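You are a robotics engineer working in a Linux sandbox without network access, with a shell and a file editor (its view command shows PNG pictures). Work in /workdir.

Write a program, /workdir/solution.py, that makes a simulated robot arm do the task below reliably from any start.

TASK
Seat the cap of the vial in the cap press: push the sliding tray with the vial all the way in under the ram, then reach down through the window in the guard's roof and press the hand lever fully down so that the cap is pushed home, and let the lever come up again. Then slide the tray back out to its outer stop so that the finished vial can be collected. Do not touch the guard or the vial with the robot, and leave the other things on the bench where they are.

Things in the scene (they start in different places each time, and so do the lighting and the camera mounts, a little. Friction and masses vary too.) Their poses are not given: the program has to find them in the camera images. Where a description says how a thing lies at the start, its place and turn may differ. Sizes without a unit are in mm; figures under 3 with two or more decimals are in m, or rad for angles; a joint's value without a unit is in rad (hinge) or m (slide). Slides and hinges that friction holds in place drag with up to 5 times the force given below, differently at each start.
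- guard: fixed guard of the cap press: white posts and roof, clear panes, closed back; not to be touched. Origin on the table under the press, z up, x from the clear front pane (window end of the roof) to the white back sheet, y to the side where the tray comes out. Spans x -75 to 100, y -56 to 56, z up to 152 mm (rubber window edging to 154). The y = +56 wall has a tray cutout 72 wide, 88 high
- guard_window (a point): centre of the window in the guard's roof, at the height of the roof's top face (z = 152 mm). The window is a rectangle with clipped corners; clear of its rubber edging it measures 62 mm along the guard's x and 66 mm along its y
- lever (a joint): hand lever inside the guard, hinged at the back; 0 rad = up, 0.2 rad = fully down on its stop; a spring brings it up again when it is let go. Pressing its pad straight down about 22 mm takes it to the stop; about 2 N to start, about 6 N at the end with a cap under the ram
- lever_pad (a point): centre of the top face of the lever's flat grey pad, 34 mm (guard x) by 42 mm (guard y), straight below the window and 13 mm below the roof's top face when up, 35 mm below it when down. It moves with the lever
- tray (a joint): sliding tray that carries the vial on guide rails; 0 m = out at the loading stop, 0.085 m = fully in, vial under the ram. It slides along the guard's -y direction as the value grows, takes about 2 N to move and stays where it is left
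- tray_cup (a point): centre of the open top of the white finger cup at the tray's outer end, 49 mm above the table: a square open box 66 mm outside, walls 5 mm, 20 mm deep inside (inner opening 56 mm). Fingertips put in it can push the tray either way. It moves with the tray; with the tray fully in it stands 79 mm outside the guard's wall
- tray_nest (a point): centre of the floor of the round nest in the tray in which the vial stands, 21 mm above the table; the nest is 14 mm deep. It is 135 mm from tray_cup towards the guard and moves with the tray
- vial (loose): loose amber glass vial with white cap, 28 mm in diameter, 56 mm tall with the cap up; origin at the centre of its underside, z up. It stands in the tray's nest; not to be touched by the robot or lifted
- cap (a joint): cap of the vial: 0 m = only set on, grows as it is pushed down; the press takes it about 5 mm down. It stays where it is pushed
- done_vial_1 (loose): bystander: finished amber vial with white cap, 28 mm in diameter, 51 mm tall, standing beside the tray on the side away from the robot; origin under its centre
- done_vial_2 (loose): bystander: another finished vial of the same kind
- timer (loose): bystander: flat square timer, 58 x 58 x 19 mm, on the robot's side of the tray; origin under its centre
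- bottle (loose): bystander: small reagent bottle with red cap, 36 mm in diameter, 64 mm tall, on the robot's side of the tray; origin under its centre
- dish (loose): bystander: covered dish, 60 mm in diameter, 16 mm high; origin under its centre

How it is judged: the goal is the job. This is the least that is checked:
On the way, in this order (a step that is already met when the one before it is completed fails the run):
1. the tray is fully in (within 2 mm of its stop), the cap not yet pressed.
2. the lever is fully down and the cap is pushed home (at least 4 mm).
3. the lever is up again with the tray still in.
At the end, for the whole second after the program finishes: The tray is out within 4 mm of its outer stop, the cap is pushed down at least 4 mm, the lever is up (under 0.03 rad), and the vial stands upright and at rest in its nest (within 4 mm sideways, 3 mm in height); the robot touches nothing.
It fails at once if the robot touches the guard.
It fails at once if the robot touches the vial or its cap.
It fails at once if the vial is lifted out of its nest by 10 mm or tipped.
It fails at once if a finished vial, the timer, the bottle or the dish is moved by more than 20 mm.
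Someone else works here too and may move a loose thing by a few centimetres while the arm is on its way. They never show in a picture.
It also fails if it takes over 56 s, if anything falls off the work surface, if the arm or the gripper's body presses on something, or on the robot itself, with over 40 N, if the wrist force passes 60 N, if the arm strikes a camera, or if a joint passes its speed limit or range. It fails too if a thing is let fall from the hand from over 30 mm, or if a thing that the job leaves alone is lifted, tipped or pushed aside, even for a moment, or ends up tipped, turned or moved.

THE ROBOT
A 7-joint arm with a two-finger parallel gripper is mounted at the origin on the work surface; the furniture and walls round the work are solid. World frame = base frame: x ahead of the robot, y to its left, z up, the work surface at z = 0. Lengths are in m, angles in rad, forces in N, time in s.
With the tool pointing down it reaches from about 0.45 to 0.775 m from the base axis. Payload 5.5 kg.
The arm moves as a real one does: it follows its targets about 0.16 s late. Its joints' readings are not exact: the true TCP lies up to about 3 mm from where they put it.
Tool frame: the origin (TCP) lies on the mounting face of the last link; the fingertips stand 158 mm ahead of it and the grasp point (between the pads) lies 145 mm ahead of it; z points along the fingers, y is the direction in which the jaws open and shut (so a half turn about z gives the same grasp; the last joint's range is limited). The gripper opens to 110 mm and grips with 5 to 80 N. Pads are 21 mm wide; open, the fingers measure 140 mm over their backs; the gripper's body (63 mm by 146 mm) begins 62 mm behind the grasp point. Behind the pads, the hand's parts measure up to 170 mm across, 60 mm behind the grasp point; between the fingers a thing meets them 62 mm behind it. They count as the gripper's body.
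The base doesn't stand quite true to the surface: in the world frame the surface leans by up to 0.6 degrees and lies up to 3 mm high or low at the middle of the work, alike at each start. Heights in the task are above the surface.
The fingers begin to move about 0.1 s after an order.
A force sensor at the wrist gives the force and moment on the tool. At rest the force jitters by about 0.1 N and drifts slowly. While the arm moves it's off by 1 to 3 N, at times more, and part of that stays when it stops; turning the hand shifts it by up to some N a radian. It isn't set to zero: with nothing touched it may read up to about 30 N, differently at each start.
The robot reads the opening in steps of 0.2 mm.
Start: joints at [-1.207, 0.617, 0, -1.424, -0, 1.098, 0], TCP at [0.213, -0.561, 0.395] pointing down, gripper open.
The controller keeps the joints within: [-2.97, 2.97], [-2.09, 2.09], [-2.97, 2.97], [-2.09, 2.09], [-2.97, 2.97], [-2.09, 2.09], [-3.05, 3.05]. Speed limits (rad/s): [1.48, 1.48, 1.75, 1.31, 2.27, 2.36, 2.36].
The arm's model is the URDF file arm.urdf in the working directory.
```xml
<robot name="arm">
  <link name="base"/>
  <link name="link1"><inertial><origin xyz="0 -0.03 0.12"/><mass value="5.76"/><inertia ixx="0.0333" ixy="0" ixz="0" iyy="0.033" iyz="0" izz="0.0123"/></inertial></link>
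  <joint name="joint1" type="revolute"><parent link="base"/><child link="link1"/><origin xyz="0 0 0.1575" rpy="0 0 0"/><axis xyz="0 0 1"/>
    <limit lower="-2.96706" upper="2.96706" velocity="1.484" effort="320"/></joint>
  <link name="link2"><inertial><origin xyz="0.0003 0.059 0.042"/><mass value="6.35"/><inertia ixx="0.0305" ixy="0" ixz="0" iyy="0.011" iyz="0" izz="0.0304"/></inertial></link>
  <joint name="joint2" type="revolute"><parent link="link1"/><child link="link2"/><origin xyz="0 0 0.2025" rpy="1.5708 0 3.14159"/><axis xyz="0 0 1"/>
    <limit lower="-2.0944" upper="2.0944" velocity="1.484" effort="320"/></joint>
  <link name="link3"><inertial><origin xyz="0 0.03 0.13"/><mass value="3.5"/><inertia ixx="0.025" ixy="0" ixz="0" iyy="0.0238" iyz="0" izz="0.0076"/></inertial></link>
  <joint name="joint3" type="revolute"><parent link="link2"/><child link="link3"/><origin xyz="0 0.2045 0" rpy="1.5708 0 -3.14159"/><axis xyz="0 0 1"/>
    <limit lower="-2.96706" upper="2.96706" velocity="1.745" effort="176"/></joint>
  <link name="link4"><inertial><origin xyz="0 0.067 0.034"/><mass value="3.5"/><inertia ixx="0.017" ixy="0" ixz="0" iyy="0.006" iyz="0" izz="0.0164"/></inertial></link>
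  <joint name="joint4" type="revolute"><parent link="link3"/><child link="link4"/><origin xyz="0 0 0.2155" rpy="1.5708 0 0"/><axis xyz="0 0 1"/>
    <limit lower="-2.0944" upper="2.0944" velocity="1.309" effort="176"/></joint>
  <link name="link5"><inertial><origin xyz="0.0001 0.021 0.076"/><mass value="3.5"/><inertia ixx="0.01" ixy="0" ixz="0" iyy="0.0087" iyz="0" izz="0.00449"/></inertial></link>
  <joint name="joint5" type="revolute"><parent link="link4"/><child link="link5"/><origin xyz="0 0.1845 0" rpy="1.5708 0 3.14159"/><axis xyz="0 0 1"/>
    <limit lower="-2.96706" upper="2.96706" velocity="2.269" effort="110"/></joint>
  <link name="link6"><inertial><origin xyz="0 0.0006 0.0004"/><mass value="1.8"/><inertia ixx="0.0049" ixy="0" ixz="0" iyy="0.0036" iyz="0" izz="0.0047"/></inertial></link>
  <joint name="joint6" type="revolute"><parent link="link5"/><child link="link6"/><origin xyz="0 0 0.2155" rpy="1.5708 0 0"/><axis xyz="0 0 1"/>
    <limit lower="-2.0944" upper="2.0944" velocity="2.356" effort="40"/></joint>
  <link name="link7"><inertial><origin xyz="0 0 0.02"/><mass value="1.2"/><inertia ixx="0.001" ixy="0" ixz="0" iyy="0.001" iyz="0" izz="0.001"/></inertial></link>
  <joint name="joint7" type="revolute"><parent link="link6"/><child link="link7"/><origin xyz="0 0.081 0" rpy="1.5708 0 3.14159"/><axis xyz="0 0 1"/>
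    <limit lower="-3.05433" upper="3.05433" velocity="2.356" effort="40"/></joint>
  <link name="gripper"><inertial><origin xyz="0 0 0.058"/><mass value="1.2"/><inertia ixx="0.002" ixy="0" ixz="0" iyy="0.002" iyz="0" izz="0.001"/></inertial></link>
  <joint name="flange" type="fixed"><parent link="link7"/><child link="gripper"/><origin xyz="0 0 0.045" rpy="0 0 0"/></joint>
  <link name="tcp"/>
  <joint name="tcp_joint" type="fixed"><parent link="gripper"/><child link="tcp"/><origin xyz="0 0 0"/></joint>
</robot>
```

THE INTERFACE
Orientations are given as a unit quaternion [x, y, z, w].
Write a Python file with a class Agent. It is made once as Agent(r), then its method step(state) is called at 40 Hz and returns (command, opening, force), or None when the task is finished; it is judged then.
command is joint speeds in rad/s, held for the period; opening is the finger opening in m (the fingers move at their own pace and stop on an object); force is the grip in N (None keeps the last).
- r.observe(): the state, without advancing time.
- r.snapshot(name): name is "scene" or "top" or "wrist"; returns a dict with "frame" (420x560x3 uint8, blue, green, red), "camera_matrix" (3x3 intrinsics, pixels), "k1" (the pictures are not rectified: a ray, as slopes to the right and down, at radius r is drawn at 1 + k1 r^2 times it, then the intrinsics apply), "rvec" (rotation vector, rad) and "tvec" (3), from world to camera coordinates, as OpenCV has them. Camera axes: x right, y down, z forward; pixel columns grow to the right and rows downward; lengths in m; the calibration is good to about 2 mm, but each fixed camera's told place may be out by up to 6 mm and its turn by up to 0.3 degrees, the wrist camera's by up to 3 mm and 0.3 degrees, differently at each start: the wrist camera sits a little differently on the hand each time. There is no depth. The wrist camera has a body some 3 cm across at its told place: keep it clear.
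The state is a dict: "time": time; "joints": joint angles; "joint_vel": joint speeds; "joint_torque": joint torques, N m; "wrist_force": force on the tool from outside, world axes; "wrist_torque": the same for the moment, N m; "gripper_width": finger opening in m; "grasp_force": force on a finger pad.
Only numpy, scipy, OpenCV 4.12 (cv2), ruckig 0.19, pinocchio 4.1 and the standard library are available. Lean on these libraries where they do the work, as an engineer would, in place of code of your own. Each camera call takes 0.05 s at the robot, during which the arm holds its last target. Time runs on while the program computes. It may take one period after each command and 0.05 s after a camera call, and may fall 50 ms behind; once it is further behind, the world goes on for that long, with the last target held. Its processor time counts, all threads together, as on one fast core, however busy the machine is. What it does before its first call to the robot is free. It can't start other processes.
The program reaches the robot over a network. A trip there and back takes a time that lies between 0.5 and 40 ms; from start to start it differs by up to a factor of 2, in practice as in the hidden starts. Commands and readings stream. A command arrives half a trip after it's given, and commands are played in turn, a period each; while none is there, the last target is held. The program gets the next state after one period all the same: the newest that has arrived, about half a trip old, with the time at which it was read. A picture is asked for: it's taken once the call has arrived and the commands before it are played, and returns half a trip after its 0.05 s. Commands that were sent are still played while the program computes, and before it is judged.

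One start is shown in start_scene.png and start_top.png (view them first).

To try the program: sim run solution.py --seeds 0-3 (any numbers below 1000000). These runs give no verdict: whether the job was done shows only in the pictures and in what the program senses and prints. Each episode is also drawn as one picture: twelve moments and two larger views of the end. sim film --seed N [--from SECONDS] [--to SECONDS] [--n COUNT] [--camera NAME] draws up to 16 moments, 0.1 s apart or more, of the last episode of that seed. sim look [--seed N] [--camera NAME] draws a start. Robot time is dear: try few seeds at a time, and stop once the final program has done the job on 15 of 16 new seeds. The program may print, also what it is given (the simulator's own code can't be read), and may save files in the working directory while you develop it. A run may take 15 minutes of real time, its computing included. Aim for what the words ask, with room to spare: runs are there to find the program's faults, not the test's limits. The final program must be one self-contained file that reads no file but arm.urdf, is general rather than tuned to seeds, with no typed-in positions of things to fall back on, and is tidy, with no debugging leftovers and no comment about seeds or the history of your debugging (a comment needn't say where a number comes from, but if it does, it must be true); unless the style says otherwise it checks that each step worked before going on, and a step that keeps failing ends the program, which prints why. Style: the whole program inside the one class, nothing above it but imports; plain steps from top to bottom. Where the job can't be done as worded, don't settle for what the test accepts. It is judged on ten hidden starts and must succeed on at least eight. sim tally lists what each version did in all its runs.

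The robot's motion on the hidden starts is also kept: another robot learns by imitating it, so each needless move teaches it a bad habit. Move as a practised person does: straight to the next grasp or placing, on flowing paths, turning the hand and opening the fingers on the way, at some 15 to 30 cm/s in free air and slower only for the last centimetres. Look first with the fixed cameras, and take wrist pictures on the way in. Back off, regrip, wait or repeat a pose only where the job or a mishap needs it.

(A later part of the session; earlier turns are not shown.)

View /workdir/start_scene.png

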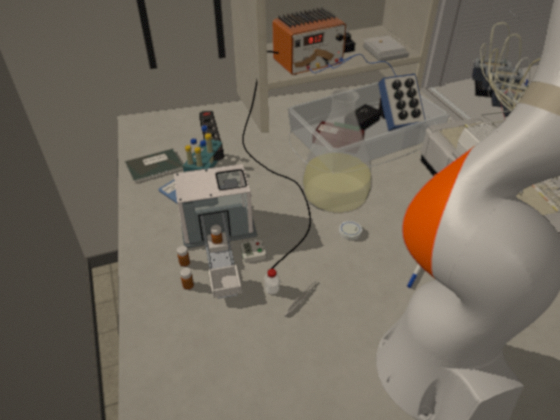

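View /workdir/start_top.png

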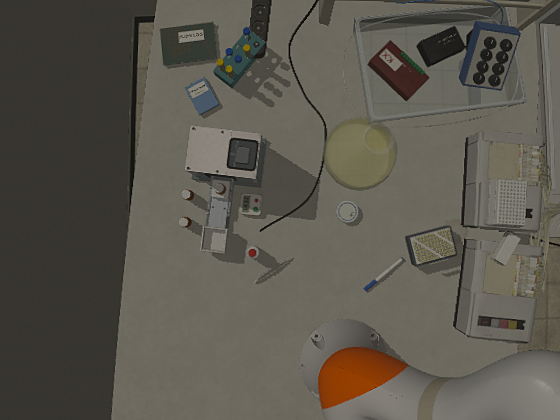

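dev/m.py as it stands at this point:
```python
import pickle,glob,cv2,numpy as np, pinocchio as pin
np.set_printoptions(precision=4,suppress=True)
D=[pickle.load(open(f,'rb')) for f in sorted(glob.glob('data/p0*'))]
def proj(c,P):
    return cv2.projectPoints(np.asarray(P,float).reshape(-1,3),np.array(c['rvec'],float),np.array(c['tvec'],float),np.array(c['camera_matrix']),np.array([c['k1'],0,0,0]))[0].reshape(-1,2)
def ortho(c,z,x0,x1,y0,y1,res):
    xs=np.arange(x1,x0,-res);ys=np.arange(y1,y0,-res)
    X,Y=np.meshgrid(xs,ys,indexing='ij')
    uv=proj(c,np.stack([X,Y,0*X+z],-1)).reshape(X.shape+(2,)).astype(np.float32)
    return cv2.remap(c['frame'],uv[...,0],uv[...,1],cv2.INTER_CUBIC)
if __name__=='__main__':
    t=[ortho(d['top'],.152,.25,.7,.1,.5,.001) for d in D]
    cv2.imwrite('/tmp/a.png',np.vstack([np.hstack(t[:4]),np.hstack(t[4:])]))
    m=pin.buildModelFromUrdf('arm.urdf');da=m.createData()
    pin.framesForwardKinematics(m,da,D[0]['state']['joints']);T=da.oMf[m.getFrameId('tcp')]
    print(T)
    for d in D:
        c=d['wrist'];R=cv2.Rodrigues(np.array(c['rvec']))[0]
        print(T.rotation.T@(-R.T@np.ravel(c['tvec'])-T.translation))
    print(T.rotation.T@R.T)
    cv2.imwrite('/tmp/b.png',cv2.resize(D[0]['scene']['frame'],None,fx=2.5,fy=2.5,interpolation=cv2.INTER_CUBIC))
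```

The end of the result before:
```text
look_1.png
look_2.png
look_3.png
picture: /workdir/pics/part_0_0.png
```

```bash
cd /workdir; cat > dev/m2.py <<'E'
from m import *
d=D[0]
a=cv2.resize(d['top']['frame'][90:220,300:430],None,fx=6,fy=6,interpolation=cv2.INTER_CUBIC)
b=cv2.resize(d['scene']['frame'][90:220,290:420],None,fx=6,fy=6,interpolation=cv2.INTER_CUBIC)
cv2.imwrite('/tmp/a.png',cv2.convertScaleAbs(np.hstack([a,b]),alpha=2.2,beta=-100))
o=ortho(d['top'],0.0,-.1,1.0,-.7,.7,.0015)
cv2.imwrite('/tmp/b.png',cv2.convertScaleAbs(o,alpha=1.5))
E
PYTHONPATH=dev python3 dev/m2.py
```

View /tmp/a.png

View /workdir/pics/part_0_0.png

```text
Traceback (most recent call last):
  File "/workdir/dev/m2.py", line 1, in <module>
    from m import *
  File "/workdir/dev/m.py", line 1, in <module>
    import pickle,glob,cv2,numpy as np, pinocchio as pin
ModuleNotFoundError: No module named 'cv2'
```

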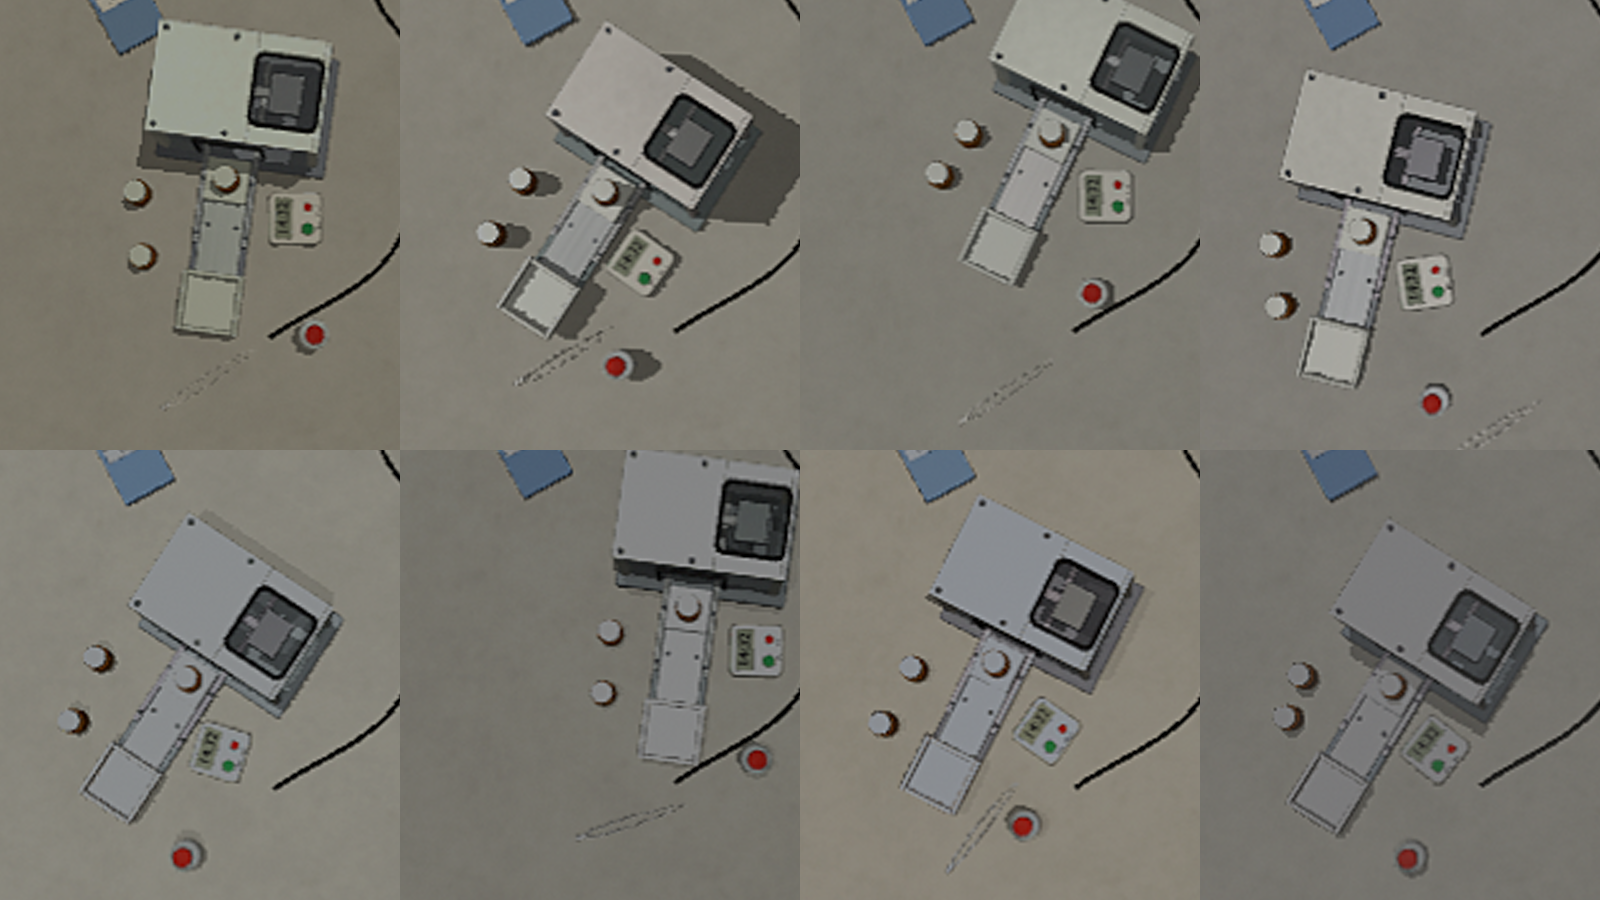

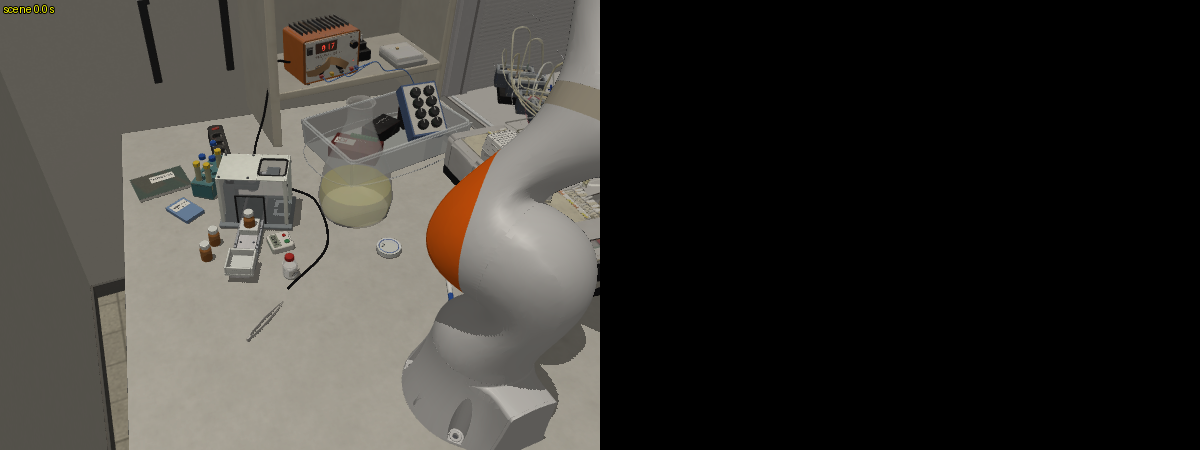

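```bash
cd /workdir; cat > dev/m2.py <<'E'
from m import *
def ray(c,uv):
    R=cv2.Rodrigues(np.array(c['rvec']))[0];o=-R.T@np.ravel(c['tvec'])
    n=cv2.undistortPoints(np.array([[uv]],float),np.array(c['camera_matrix']),np.array([c['k1'],0,0,0]))[0,0]
    v=R.T@np.r_[n,1];return o,v/np.linalg.norm(v)
d=D[0]
for z in (0,.05,.2,.25,.3,.35):
    o,v=ray(d['scene'],(359,102));P=o+v*(z-o[2])/v[2];print(z,P,proj(d['top'],P))
o,v=ray(d['scene'],(350,195));print('base',o+v*(0.01-o[2])/v[2])
a=cv2.resize(d['top']['frame'][90:220,300:430],None,fx=6,fy=6,interpolation=cv2.INTER_CUBIC)
b=cv2.resize(d['scene']['frame'][90:220,290:420],None,fx=6,fy=6,interpolation=cv2.INTER_CUBIC)
cv2.imwrite('/tmp/a.png',cv2.convertScaleAbs(np.hstack([a,b]),alpha=2,beta=-100))
E
python3 dev/m2.py
```

View /tmp/a.png

```text
0 [ 1.0657 -0.3093  0.    ] [[447.1743 -23.0297]]
0.05 [ 0.9859 -0.2654  0.05  ] [[439.1794  -3.9484]]
0.2 [ 0.7466 -0.1336  0.2   ] [[409.5822  65.761 ]]
0.25 [ 0.6668 -0.0897  0.25  ] [[397.422   94.0389]]
0.3 [ 0.587  -0.0458  0.3   ] [[383.8587 125.3627]]
0.35 [ 0.5072 -0.0019  0.35  ] [[368.7099 160.0963]]
base [ 0.575  -0.0434  0.01  ]
```

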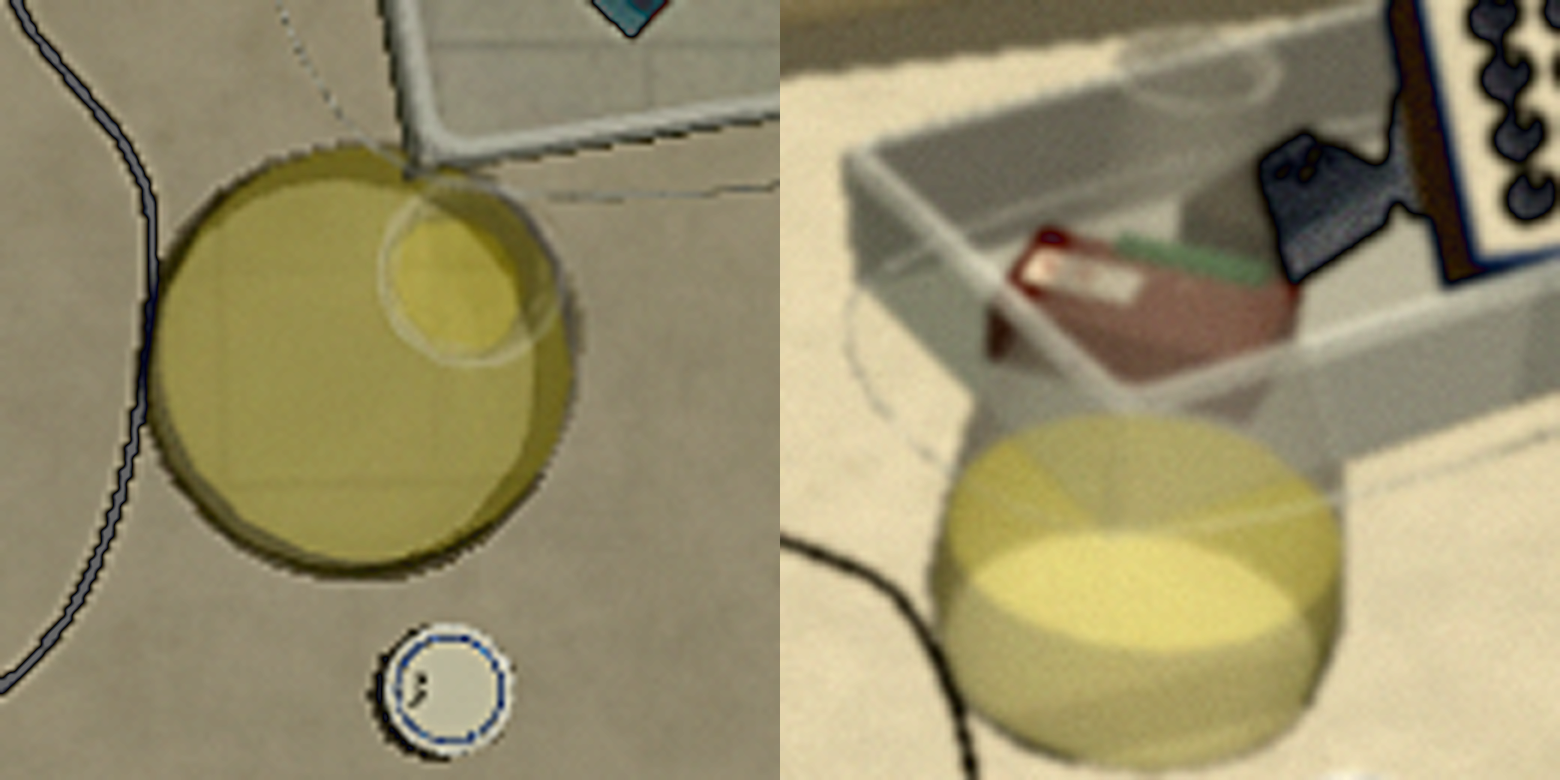

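```bash
cd /workdir; cat > dev/top.py <<'E'
from m import *
import time
from scipy.optimize import least_squares
from scipy.ndimage import map_coordinates
def project(c,P):
    p=P@cv2.Rodrigues(np.array(c['rvec'],float))[0].T+np.ravel(c['tvec'])
    s=p[...,:2]/p[...,2:];s=s*(1+c['k1']*(s**2).sum(-1,keepdims=True));K=np.array(c['camera_matrix'])
    return s*K[[0,1],[0,1]]+K[:2,2]
def W(pose,p):
    c,s=np.cos(pose[3]),np.sin(pose[3]);return p@np.array([[c,s,0],[-s,c,0],[0,0,1]])+pose[:3]
def sample(c,P,im=None):
    uv=project(c,P).astype(np.float32)
    return cv2.remap(c['frame'] if im is None else im,uv[...,0],uv[...,1],cv2.INTER_LINEAR)
def coarse(c):
    res=.004;g=cv2.GaussianBlur(cv2.cvtColor(c['frame'],cv2.COLOR_BGR2GRAY).astype(np.float32),(0,0),.6)
    X,Y=np.meshgrid(np.arange(.2,.9,res),np.arange(-.6,.7,res),indexing='ij')
    o=sample(c,np.stack([X,Y,0*X+.152],-1),g)
    a=np.arange(-29,30)*res;U,V=np.meshgrid(a,a,indexing='ij');best=(-1,)
    for yaw in np.radians(np.arange(0,360,8)):
        x=U*np.cos(yaw)+V*np.sin(yaw);y=-U*np.sin(yaw)+V*np.cos(yaw)
        M=((x>-.075)&(x<.097)&(abs(y)<.053)).astype(np.float32)
        e=np.maximum(abs(x+.034)-.031,abs(y)-.033)
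        T=np.where(e<0,.35,np.where(e<.005,0,1)).astype(np.float32)
        s=np.nan_to_num(cv2.matchTemplate(o,T,cv2.TM_CCOEFF_NORMED,mask=M),posinf=0)
        i,j=np.unravel_index(s.argmax(),s.shape)
        if s[i,j]>best[0]:best=(s[i,j],np.array([X[i+29,0],Y[0,j+29],0,yaw]))
    return best
def gview(c,pose,z,x0,x1,y0,y1,res):
    X,Y=np.meshgrid(np.arange(x0,x1,res),np.arange(y1,y0,-res))
    return sample(c,W(pose,np.stack([X,Y,0*X+z],-1)))
if __name__=='__main__':
    t=[]
    for d in D:
        t0=time.process_time();b=coarse(d['top']);print(b,time.process_time()-t0)
        t.append(gview(d['top'],b[1],.152,-.1,.12,-.08,.08,.0006))
    cv2.imwrite('/tmp/a.png',np.vstack([np.hstack(t[:4]),np.hstack(t[4:])]))
E
python3 dev/top.py
```

View /tmp/a.png

```text
(np.float32(0.8998872), array([0.612 , 0.248 , 0.    , 1.3963])) 0.40047510100000006
(np.float32(0.90147775), array([0.58  , 0.24  , 0.    , 0.9774])) 0.3867203389999998
(np.float32(0.9210637), array([0.648, 0.196, 0.   , 1.117])) 0.37865587
(np.float32(0.846176), array([ 0.716 , -0.172 ,  0.    ,  3.9095])) 0.3756093429999998
(np.float32(0.88258564), array([0.536 , 0.26  , 0.    , 0.9774])) 0.36796906399999996
(np.float32(0.9144315), array([0.636 , 0.18  , 0.    , 1.3963])) 0.3807595589999999
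(np.float32(0.8738586), array([0.56 , 0.256, 0.   , 1.117])) 0.3782217659999998
(np.float32(0.89249676), array([0.532 , 0.256 , 0.    , 0.9774])) 0.39390550300000005
```

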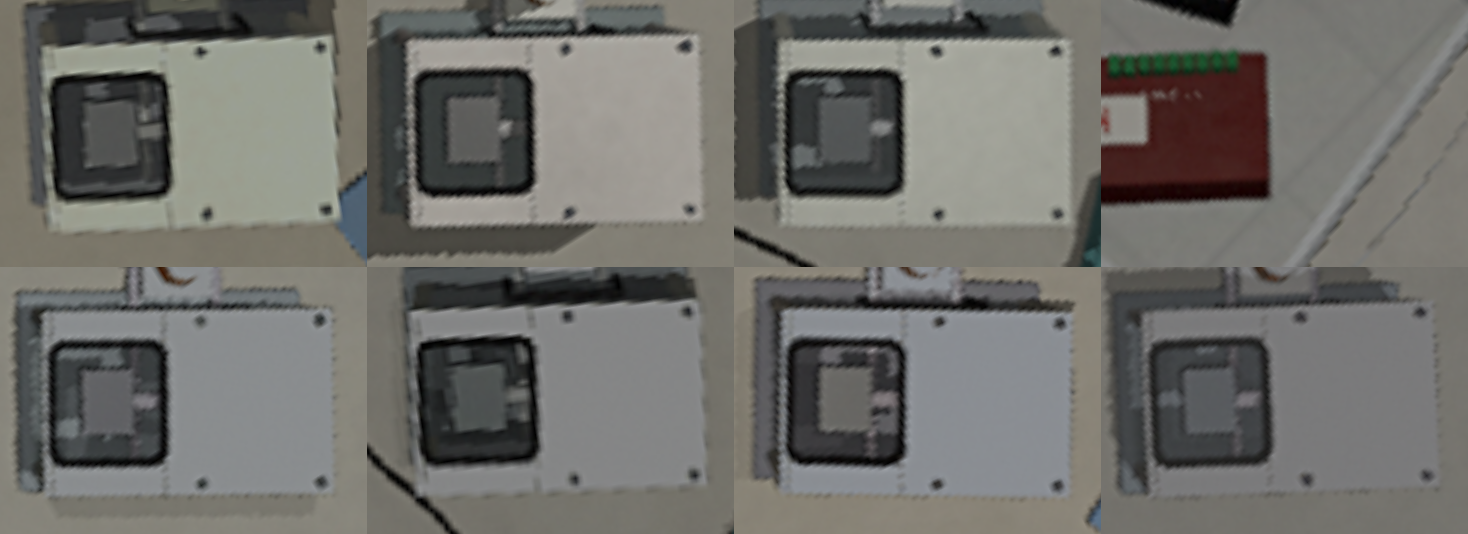

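```bash
cd /workdir; cat > dev/top2.py <<'E'
from top import *
WX=-.037
def edging(x,y):
    dx,dy=abs(x)-.031,abs(y)-.033
    return np.maximum(np.maximum(dx,dy),(dx+dy+.005)/2**.5)
def coarse(c):
    res=.003;g=c['frame'].max(2).astype(np.float32)
    X,Y=np.meshgrid(np.arange(.2,.9,res),np.arange(-.6,.7,res),indexing='ij')
    o=sample(c,np.stack([X,Y,0*X+.153],-1),g)
    dark=1-(o+1)/(cv2.morphologyEx(o,cv2.MORPH_CLOSE,np.ones((5,5)))+1)
    a=np.arange(-18,19)*res;U,V=np.meshgrid(a,a,indexing='ij')
    yaws=np.radians(np.arange(0,90,7.5));R=[]
    for yaw in yaws:
        e=edging(U*np.cos(yaw)+V*np.sin(yaw),V*np.cos(yaw)-U*np.sin(yaw))
        T=np.exp(-((e-.0025)/.003)**2)
        R.append(cv2.filter2D(dark,-1,T/T.sum()-((e>.007)&(e<.014))/((e>.007)&(e<.014)).sum()))
    R=np.array(R);b=R.max(0)
    x,y=[m.ravel() for m in np.meshgrid(np.arange(-.072,.097,.003),np.arange(-.051,.052,.003))]
    e=edging(x-WX,y);T=np.where(e<0,.4,np.where(e<.005,0,1));pts=np.c_[x,y,0*x+.153][None]
    out=[]
    for k in range(5):
        i,j=np.unravel_index(b.argmax(),b.shape);v=b[i,j];b[max(i-8,0):i+9,max(j-8,0):j+9]=-1
        for yaw in yaws[R[:,i,j].argmax()]+np.arange(4)*np.pi/2:
            pose=np.array([X[i,j]-WX*np.cos(yaw),Y[i,j]-WX*np.sin(yaw),0,yaw])
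            out.append((np.corrcoef(sample(c,W(pose,pts),g)[0],T)[0,1],v,pose))
    out.sort(key=lambda t:-t[0]*t[1]);return out
if __name__=='__main__':
  for d in D:
    t0=time.process_time();o=coarse(d['top']);print(o[0],[(round(a,2),round(float(b),2)) for a,b,_ in o[1:6]],time.process_time()-t0)
E
python3 dev/top2.py
```

```text
(np.float64(0.9189798063341238), np.float32(0.3850182), array([0.6128, 0.2497, 0.    , 1.4399])) [(np.float64(0.85), 0.39), (np.float64(0.81), 0.39), (np.float64(0.53), 0.39), (np.float64(0.66), 0.26), (np.float64(0.66), 0.26)] 0.06775157999999992
(np.float64(0.9249839081445523), np.float32(0.38699353), array([0.5785, 0.242 , 0.    , 1.0472])) [(np.float64(0.67), 0.39), (np.float64(0.55), 0.39), (np.float64(0.52), 0.39), (np.float64(0.66), 0.28), (np.float64(0.64), 0.28)] 0.05875307799999985
(np.float64(0.9171849219072189), np.float32(0.39494506), array([0.6505, 0.197 , 0.    , 1.0472])) [(np.float64(0.62), 0.39), (np.float64(0.6), 0.39), (np.float64(0.55), 0.39), (np.float64(0.7), 0.24), (np.float64(0.59), 0.28)] 0.05844591899999996
(np.float64(0.8837559277910282), np.float32(0.4071114), array([0.5546, 0.3117, 0.    , 1.309 ])) [(np.float64(0.68), 0.41), (np.float64(0.66), 0.41), (np.float64(0.54), 0.41), (np.float64(0.67), 0.26), (np.float64(0.65), 0.26)] 0.05972756900000009
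(np.float64(0.8974258464719244), np.float32(0.45289847), array([0.5365, 0.263 , 0.    , 1.0472])) [(np.float64(0.75), 0.45), (np.float64(0.75), 0.45), (np.float64(0.65), 0.45), (np.float64(0.7), 0.27), (np.float64(0.65), 0.27)] 0.05826155600000016
(np.float64(0.9320835326377838), np.float32(0.45220444), array([0.6338, 0.1837, 0.    , 1.4399])) [(np.float64(0.76), 0.45), (np.float64(0.75), 0.45), (np.float64(0.62), 0.45), (np.float64(0.61), 0.28), (np.float64(0.61), 0.28)] 0.058283996000000116
(np.float64(0.8772975599477872), np.float32(0.39003035), array([0.5635, 0.257 , 0.    , 1.0472])) [(np.float64(0.8), 0.39), (np.float64(0.76), 0.39), (np.float64(0.62), 0.39), (np.float64(0.67), 0.29), (np.float64(0.62), 0.29)] 0.05788210800000004
(np.float64(0.8903669919610641), np.float32(0.31171045), array([0.5305, 0.26  , 0.    , 1.0472])) [(np.float64(0.73), 0.31), (np.float64(0.69), 0.31), (np.float64(0.59), 0.31), (np.float64(0.66), 0.22), (np.float64(0.62), 0.22)] 0.058987228000000114
```

```bash
cd /workdir; cat > dev/probe1.py <<'E'
import pickle, time, numpy as np, cv2, pinocchio as pin
from scipy.interpolate import BPoly
def project(c,P):
    p=P@cv2.Rodrigues(np.array(c['rvec'],float))[0].T+np.ravel(c['tvec'])
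    s=p[...,:2]/p[...,2:];s=s*(1+c['k1']*(s**2).sum(-1,keepdims=True));K=np.array(c['camera_matrix'])
    return s*K[[0,1],[0,1]]+K[:2,2]
def W(pose,p):
    c,s=np.cos(pose[3]),np.sin(pose[3]);return np.array(p)@np.array([[c,s,0],[-s,c,0],[0,0,1]])+pose[:3]
def sample(c,P,im=None):
    uv=project(c,P).astype(np.float32)
    return cv2.remap(c['frame'] if im is None else im,uv[...,0],uv[...,1],cv2.INTER_LINEAR)
E
sed -n '/^WX/,/out.sort/p' dev/top2.py >> dev/probe1.py
cat >> dev/probe1.py <<'E'
class Agent:
    def __init__(s,r):
        s.r=r;s.m=pin.buildModelFromUrdf('arm.urdf');s.d=s.m.createData();s.f=s.m.getFrameId('tcp');s.g=s.run();s.log=[];s.pics=[]
    def step(s,st):
        s.st=st;v=next(s.g,None)
        s.log.append((st,s.q.copy()))
        if v is None:
            pickle.dump(dict(log=s.log,pics=s.pics,pose=s.pose),open('/workdir/data/p1_%d.pkl'%(time.time()*1000),'wb'));return None
        return v,0.,20
    def fk(s,q):
        pin.framesForwardKinematics(s.m,s.d,q);return s.d.oMf[s.f].copy()
    def ik(s,p,yaw):
        T=pin.SE3(pin.rpy.rpyToMatrix(0,np.pi,yaw+np.pi),p+[0,0,.158]);q=s.q.copy();k=[0,1,3,4,5,6]
        for i in range(3):
            e=pin.log6(s.fk(q).actInv(T)).vector;J=pin.computeFrameJacobian(s.m,s.d,q,s.f)
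            q[k]+=np.linalg.solve(J[:,k],e)
        v=(q-s.q)*40;s.q=q;return v
    def move(s,ctrl,yaw,T,snaps=()):
        B=BPoly(np.array([s.p]+ctrl)[:,None],[0,1]);y0=s.yaw;n=int(T*40)
        for i in range(1,n+1):
            u=(1-np.cos(np.pi*i/n))/2;w=min(1,i/n/.7);s.p=B(u);s.yaw=y0+(yaw-y0)*(1-np.cos(np.pi*w))/2
            yield s.ik(s.p,s.yaw)
            if any(i==int(x*n) for x in snaps): s.pics.append((s.st['time'],s.r.snapshot('wrist')))
        for i in range(20): yield np.zeros(7)
        s.pics.append((s.st['time'],s.r.snapshot('wrist')))
    def run(s):
        s.q=s.st['joints'].copy();T=s.fk(s.q);s.p=T.act(np.array([0,0,.158]));s.yaw=np.arctan2(T.rotation[1,0],T.rotation[0,0])
        c=s.r.snapshot('top');s.pics.append((0,c));s.pose=g=coarse(c)[0][2]
        C=W(g,[0,.22,0]);az=(np.arctan2(C[1],C[0])+np.arctan2(s.p[1],s.p[0]))/2;yaw=g[3]+1.5*np.pi
        yield from s.move([[.56*np.cos(az),.56*np.sin(az),.36],C+[0,0,.34],C+[0,0,.12]],yaw,6,(.62,.7,.8))
        yield from s.move([W(g,[0,.2,.21]),W(g,[-.037,.04,.21])],yaw,1.5)
        yield from s.move([W(g,[-.037,0,.19])],yaw,.7)
E
sim run dev/probe1.py --seeds 0-1; cat > dev/v1.py <<'E'
from top import *
for k,f in enumerate(sorted(glob.glob('data/p1*'))):
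    d=pickle.load(open(f,'rb'));t=[p['frame'] for _,p in d['pics'][1:]]
    cv2.imwrite(f'/tmp/w{k}.png',np.vstack([np.hstack(t[:3]),np.hstack(t[3:])]))
E
python3 dev/v1.py
```

View /tmp/w0.png

View /tmp/w1.png

```text
seed 0: ran (11.36 s)
  peaks (forces smoothed over 0.04 s; joint_speed as a share of its limit): {'wrist_N': 2.26, 'joint_speed': 0.44}
seed 1: ran (11.36 s)
  peaks (forces smoothed over 0.04 s; joint_speed as a share of its limit): {'wrist_N': 2.15, 'joint_speed': 0.43}
seed 0 drawn, picture: /workdir/pics/film_10_0.png
seed 1 drawn, picture: /workdir/pics/film_10_1.png
2 run
```

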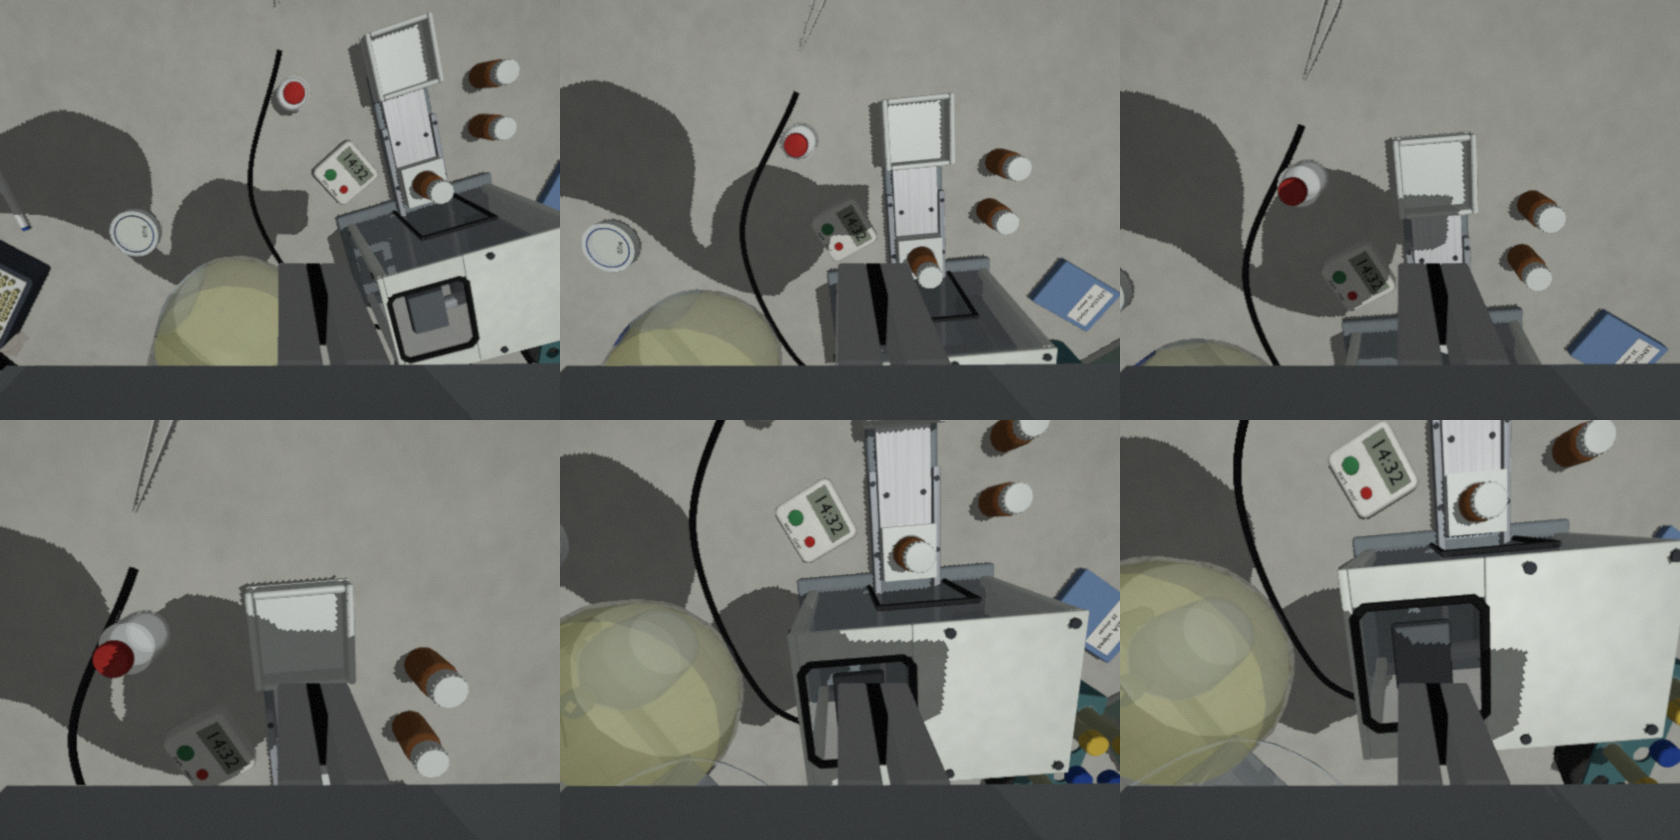

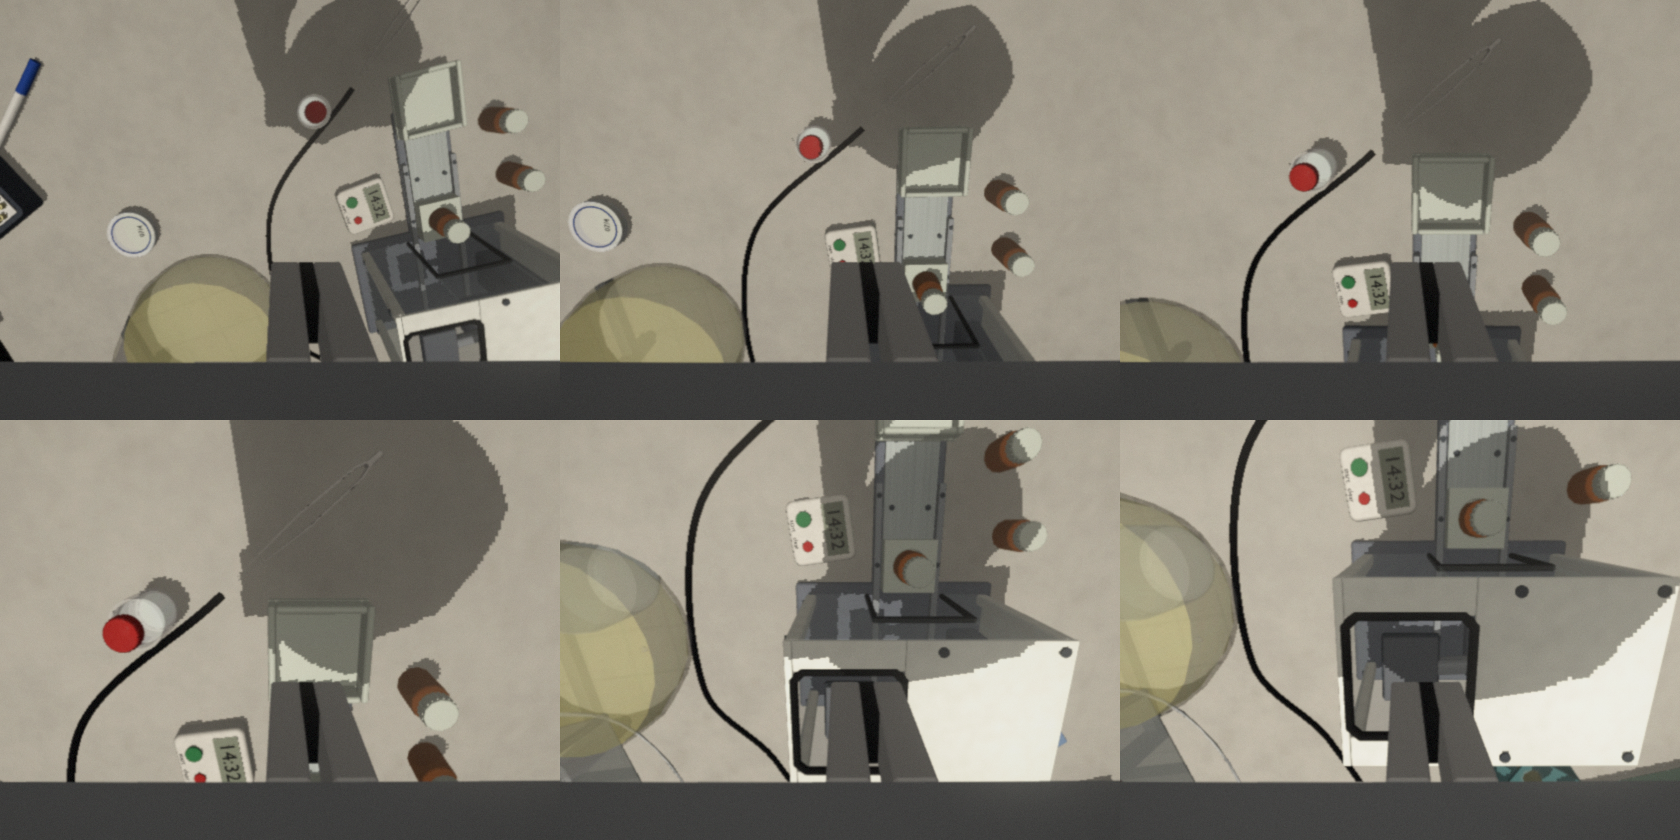

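```bash
cd /workdir; cat > dev/fit.py <<'E'
from top2 import *
def side(a,b,z,n=16):
    a,b=np.array(a),np.array(b);t=(b-a)/np.linalg.norm(b-a);P=np.linspace(a,b,n)
    return np.c_[P,np.full(n,z),np.tile([t[1],-t[0],0],(n,1))]
def rect(cx,cy,hx,hy,z,m,n=16):
    return np.vstack([side((cx+hx,cy-hy+m),(cx+hx,cy+hy-m),z,n),side((cx+hx-m,cy+hy),(cx-hx+m,cy+hy),z,n),side((cx-hx,cy+hy-m),(cx-hx,cy-hy+m),z,n),side((cx-hx+m,cy-hy),(cx+hx-m,cy-hy),z,n)])
def fitring(c,pose,hx=.036,hy=.038,step=.0005):
    g=np.log(c['frame'].max(2).astype(np.float32)+10);E=rect(WX,0,hx,hy,.154,.01);pose=pose.copy()
    for rng in (.01,.005,.003):
        s=np.arange(-rng,rng+1e-9,step)
        pr=sample(c,W(pose,E[:,None,:3]+s[:,None]*E[:,None,3:]),g)
        from scipy.ndimage import gaussian_filter1d
        d=gaussian_filter1d(pr,1.5,axis=1,order=1);o=s[d.argmax(1)]
        A=np.c_[E[:,3],E[:,4],(E[:,0]-WX)*E[:,4]-E[:,1]*E[:,3],abs(E[:,3]),abs(E[:,4])]
        x=least_squares(lambda x:A@x-o,np.zeros(5),loss='cauchy',f_scale=.0007).x
        w=W(pose,np.array([WX+x[0],x[1],0]));pose[3]+=x[2];pose[:3]=w-WX*np.array([np.cos(pose[3]),np.sin(pose[3]),0])
    return pose,x[3:]*1000,np.mean(abs(A@x-o)<.001)
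if __name__=='__main__':
  T=[]
  for f in sorted(glob.glob('data/p1*')):
    d=pickle.load(open(f,'rb'));P=[p for _,p in d['pics']]
    for k in (0,1,5,6):print(k,fitring(P[k],d['pose']))
    g=fitring(P[6],d['pose'])[0]
    T.append(np.hstack([gview(P[6],g,.153,-.09,.11,-.07,.07,.00025)[:560,:800]]+[np.vstack([np.hstack([gview(P[k],g,.049,-.056,.056,.164,.276,.0004)[:280,:280] for k in kk]) for kk in ((1,2),(3,4))])]))
    m=pin.buildModelFromUrdf('arm.urdf');da=m.createData()
    def fk(q):
        pin.framesForwardKinematics(m,da,q);return da.oMf[m.getFrameId('tcp')].act(np.array([0,0,.158]))
    for st,q in d['log'][::14]:print(round(st['time'],3),(fk(q)-fk(st['joints']))*1000,st['wrist_force'].round(1))
    print(np.unique(np.diff([s['time'] for s,_ in d['log']]).round(3)))
  cv2.imwrite('/tmp/a.png',np.vstack(T))
E
python3 dev/fit.py
```

View /tmp/a.png

```text
0 (array([0.6482, 0.1988, 0.    , 1.1213]), array([-0.8359, -0.7794]), np.float64(1.0))
1 (array([0.6447, 0.1995, 0.    , 1.1305]), array([-0.512 , -1.0237]), np.float64(1.0))
5 (array([0.6457, 0.1995, 0.    , 1.1419]), array([-0.1165, -0.4483]), np.float64(0.796875))
6 (array([0.6464, 0.1988, 0.    , 1.1312]), array([-0.2789, -0.0087]), np.float64(0.890625))
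0.0 [0.0411 0.0502 0.0158] [ 2.7  5.2 -8.7]
0.4 [6.0614 7.4862 2.3378] [ 1.6  4.8 -8.3]
0.75 [12.9033 17.1111  4.983 ] [ 0.2  3.7 -8.1]
1.1 [17.7624 26.4478  6.8564] [ 2.   4.7 -9.2]
1.45 [20.0451 34.9999  7.6469] [ 1.3  2.8 -8.9]
1.8 [19.6645 42.1825  7.1793] [-0.3  5.3 -9.3]
2.15 [17.0877 47.2488  5.4261] [-0.2  4.8 -9.4]
2.5 [13.0529 49.617   2.4622] [ 0.3  2.9 -9.3]
2.85 [ 8.6411 48.811  -1.2915] [ 2.6  1.1 -7.2]
3.2 [ 4.5616 44.8761 -5.4636] [ 1.7  1.4 -8.9]
3.55 [ 1.4267 38.2493 -9.6325] [  3.5   1.1 -10.2]
3.95 [ -0.4088  27.0958 -12.0049] [ 3.1  2.4 -8.8]
4.3 [ -1.2453  21.03   -15.1333] [ 3.5  2.3 -8. ]
4.7 [ -1.2159  12.8548 -15.5892] [ 2.8  1.5 -8.3]
5.1 [ -0.6055   5.419  -12.1625] [ 2.2  2.6 -9.2]
5.45 [ -0.355    2.5229 -11.505 ] [ 2.8  2.4 -8.4]
5.8 [-0.0749  0.5535 -7.2273] [ 3.6  2.5 -8.6]
6.15 [ 0.0182  0.044  -2.0394] [ 3.   2.7 -8.7]
6.5 [ 0.0051  0.0046 -0.026 ] [ 3.2  2.6 -8.7]
6.908 [ 1.1817 -0.6612  5.4488] [ 2.8  2.9 -8.9]
7.258 [10.3013 -8.2843 19.9578] [ 2.5  3.8 -9.7]
7.608 [ 25.1368 -22.841   15.4394] [ 2.3  3.2 -9.4]
7.958 [ 26.0689 -24.6693   3.8243] [ 3.2  3.  -8.5]
8.308 [ 4.0433 -3.7927  0.1427] [ 4.1  1.1 -8.7]
8.658 [ 0.0459 -0.0345  0.0071] [ 3.1  2.4 -8.9]
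9.058 [ 8.8951 -5.223  -5.2021] [ 1.7  2.4 -8.1]
9.408 [ 8.9987 -5.2417 -5.2326] [ 2.9  2.2 -7.5]
9.758 [ 0.2143 -0.0946 -0.0912] [ 3.2  2.2 -8.7]
[0.025 0.075 0.083]
0 (array([0.6121, 0.2509, 0.    , 1.4374]), array([-0.8995, -0.8964]), np.float64(0.984375))
1 (array([0.616 , 0.2426, 0.    , 1.4441]), array([-0.5229, -0.1636]), np.float64(0.71875))
5 (array([0.6171, 0.2421, 0.    , 1.4465]), array([ 0.079 , -0.3836]), np.float64(0.8125))
6 (array([0.6172, 0.2415, 0.    , 1.4445]), array([-0.2831, -0.3661]), np.float64(0.875))
0.0 [0.0414 0.051  0.0158] [ 0.7 -5.  -2.2]
0.4 [6.0886 7.6127 2.3333] [ 0.6 -5.5 -1.6]
0.75 [12.8345 17.319   4.9785] [ 1.1 -4.7 -4.5]
1.1 [17.347  26.5673  6.8499] [-0.9 -4.8 -2.5]
1.45 [18.9847 34.84    7.6418] [ 3.3 -3.1 -3.1]
1.8 [17.7483 41.5497  7.1694] [-0.3 -2.3 -0.1]
2.15 [14.2149 46.0571  5.4088] [ 1.5 -0.9 -2.9]
2.5 [ 9.373  47.8499  2.4915] [ 1.9 -1.9 -1.8]
2.85 [ 4.318  46.6591 -1.3027] [ 0.7 -3.5 -2.1]
3.2 [ 0.0687 42.5588 -5.5074] [ 1.6 -3.5 -4.4]
3.55 [-2.7787 36.0526 -9.5942] [-1.6 -3.2 -3.5]
3.95 [ -3.6378  25.4154 -11.9911] [-2.7 -5.3 -4.8]
4.3 [ -3.8942  19.6441 -15.1112] [ 0.6 -3.8 -2.4]
4.708 [ -2.9128  11.9536 -15.5671] [ 0.2 -5.6 -2.5]
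5.108 [ -1.3597   5.0269 -12.1834] [-0.6 -4.1 -1.7]
5.458 [ -0.7261   2.3363 -11.5197] [-0.8 -4.3 -2.3]
5.808 [-0.159   0.5136 -7.2324] [-1.1 -4.5 -2.6]
6.158 [ 0.0084  0.0376 -2.0473] [-0.5 -4.  -2.6]
6.508 [ 0.0008  0.003  -0.0298] [-0.9 -4.2 -2.2]
6.908 [ 1.3676 -0.1614  5.4406] [-1.3 -4.2 -3. ]
7.258 [12.6519 -3.717  19.9652] [-1.6 -4.8 -3. ]
7.608 [ 31.8605 -11.4896  15.4931] [-2.1 -4.2 -3. ]
7.958 [ 33.4317 -12.8496   3.8048] [ 0.5 -2.8 -0.8]
8.308 [ 5.2211 -1.9798  0.1289] [-0.2 -4.1 -1.8]
8.658 [ 0.0568 -0.0165  0.0072] [-1.1 -4.2 -2.2]
9.058 [10.179  -1.3913 -5.2057] [-0.8 -4.5 -2.3]
9.408 [10.276  -1.4021 -5.3362] [-0.8 -3.7 -3.2]
9.758 [ 0.2444 -0.012  -0.0888] [-0.7 -4.2 -1.9]
[0.025 0.075 0.083]
```

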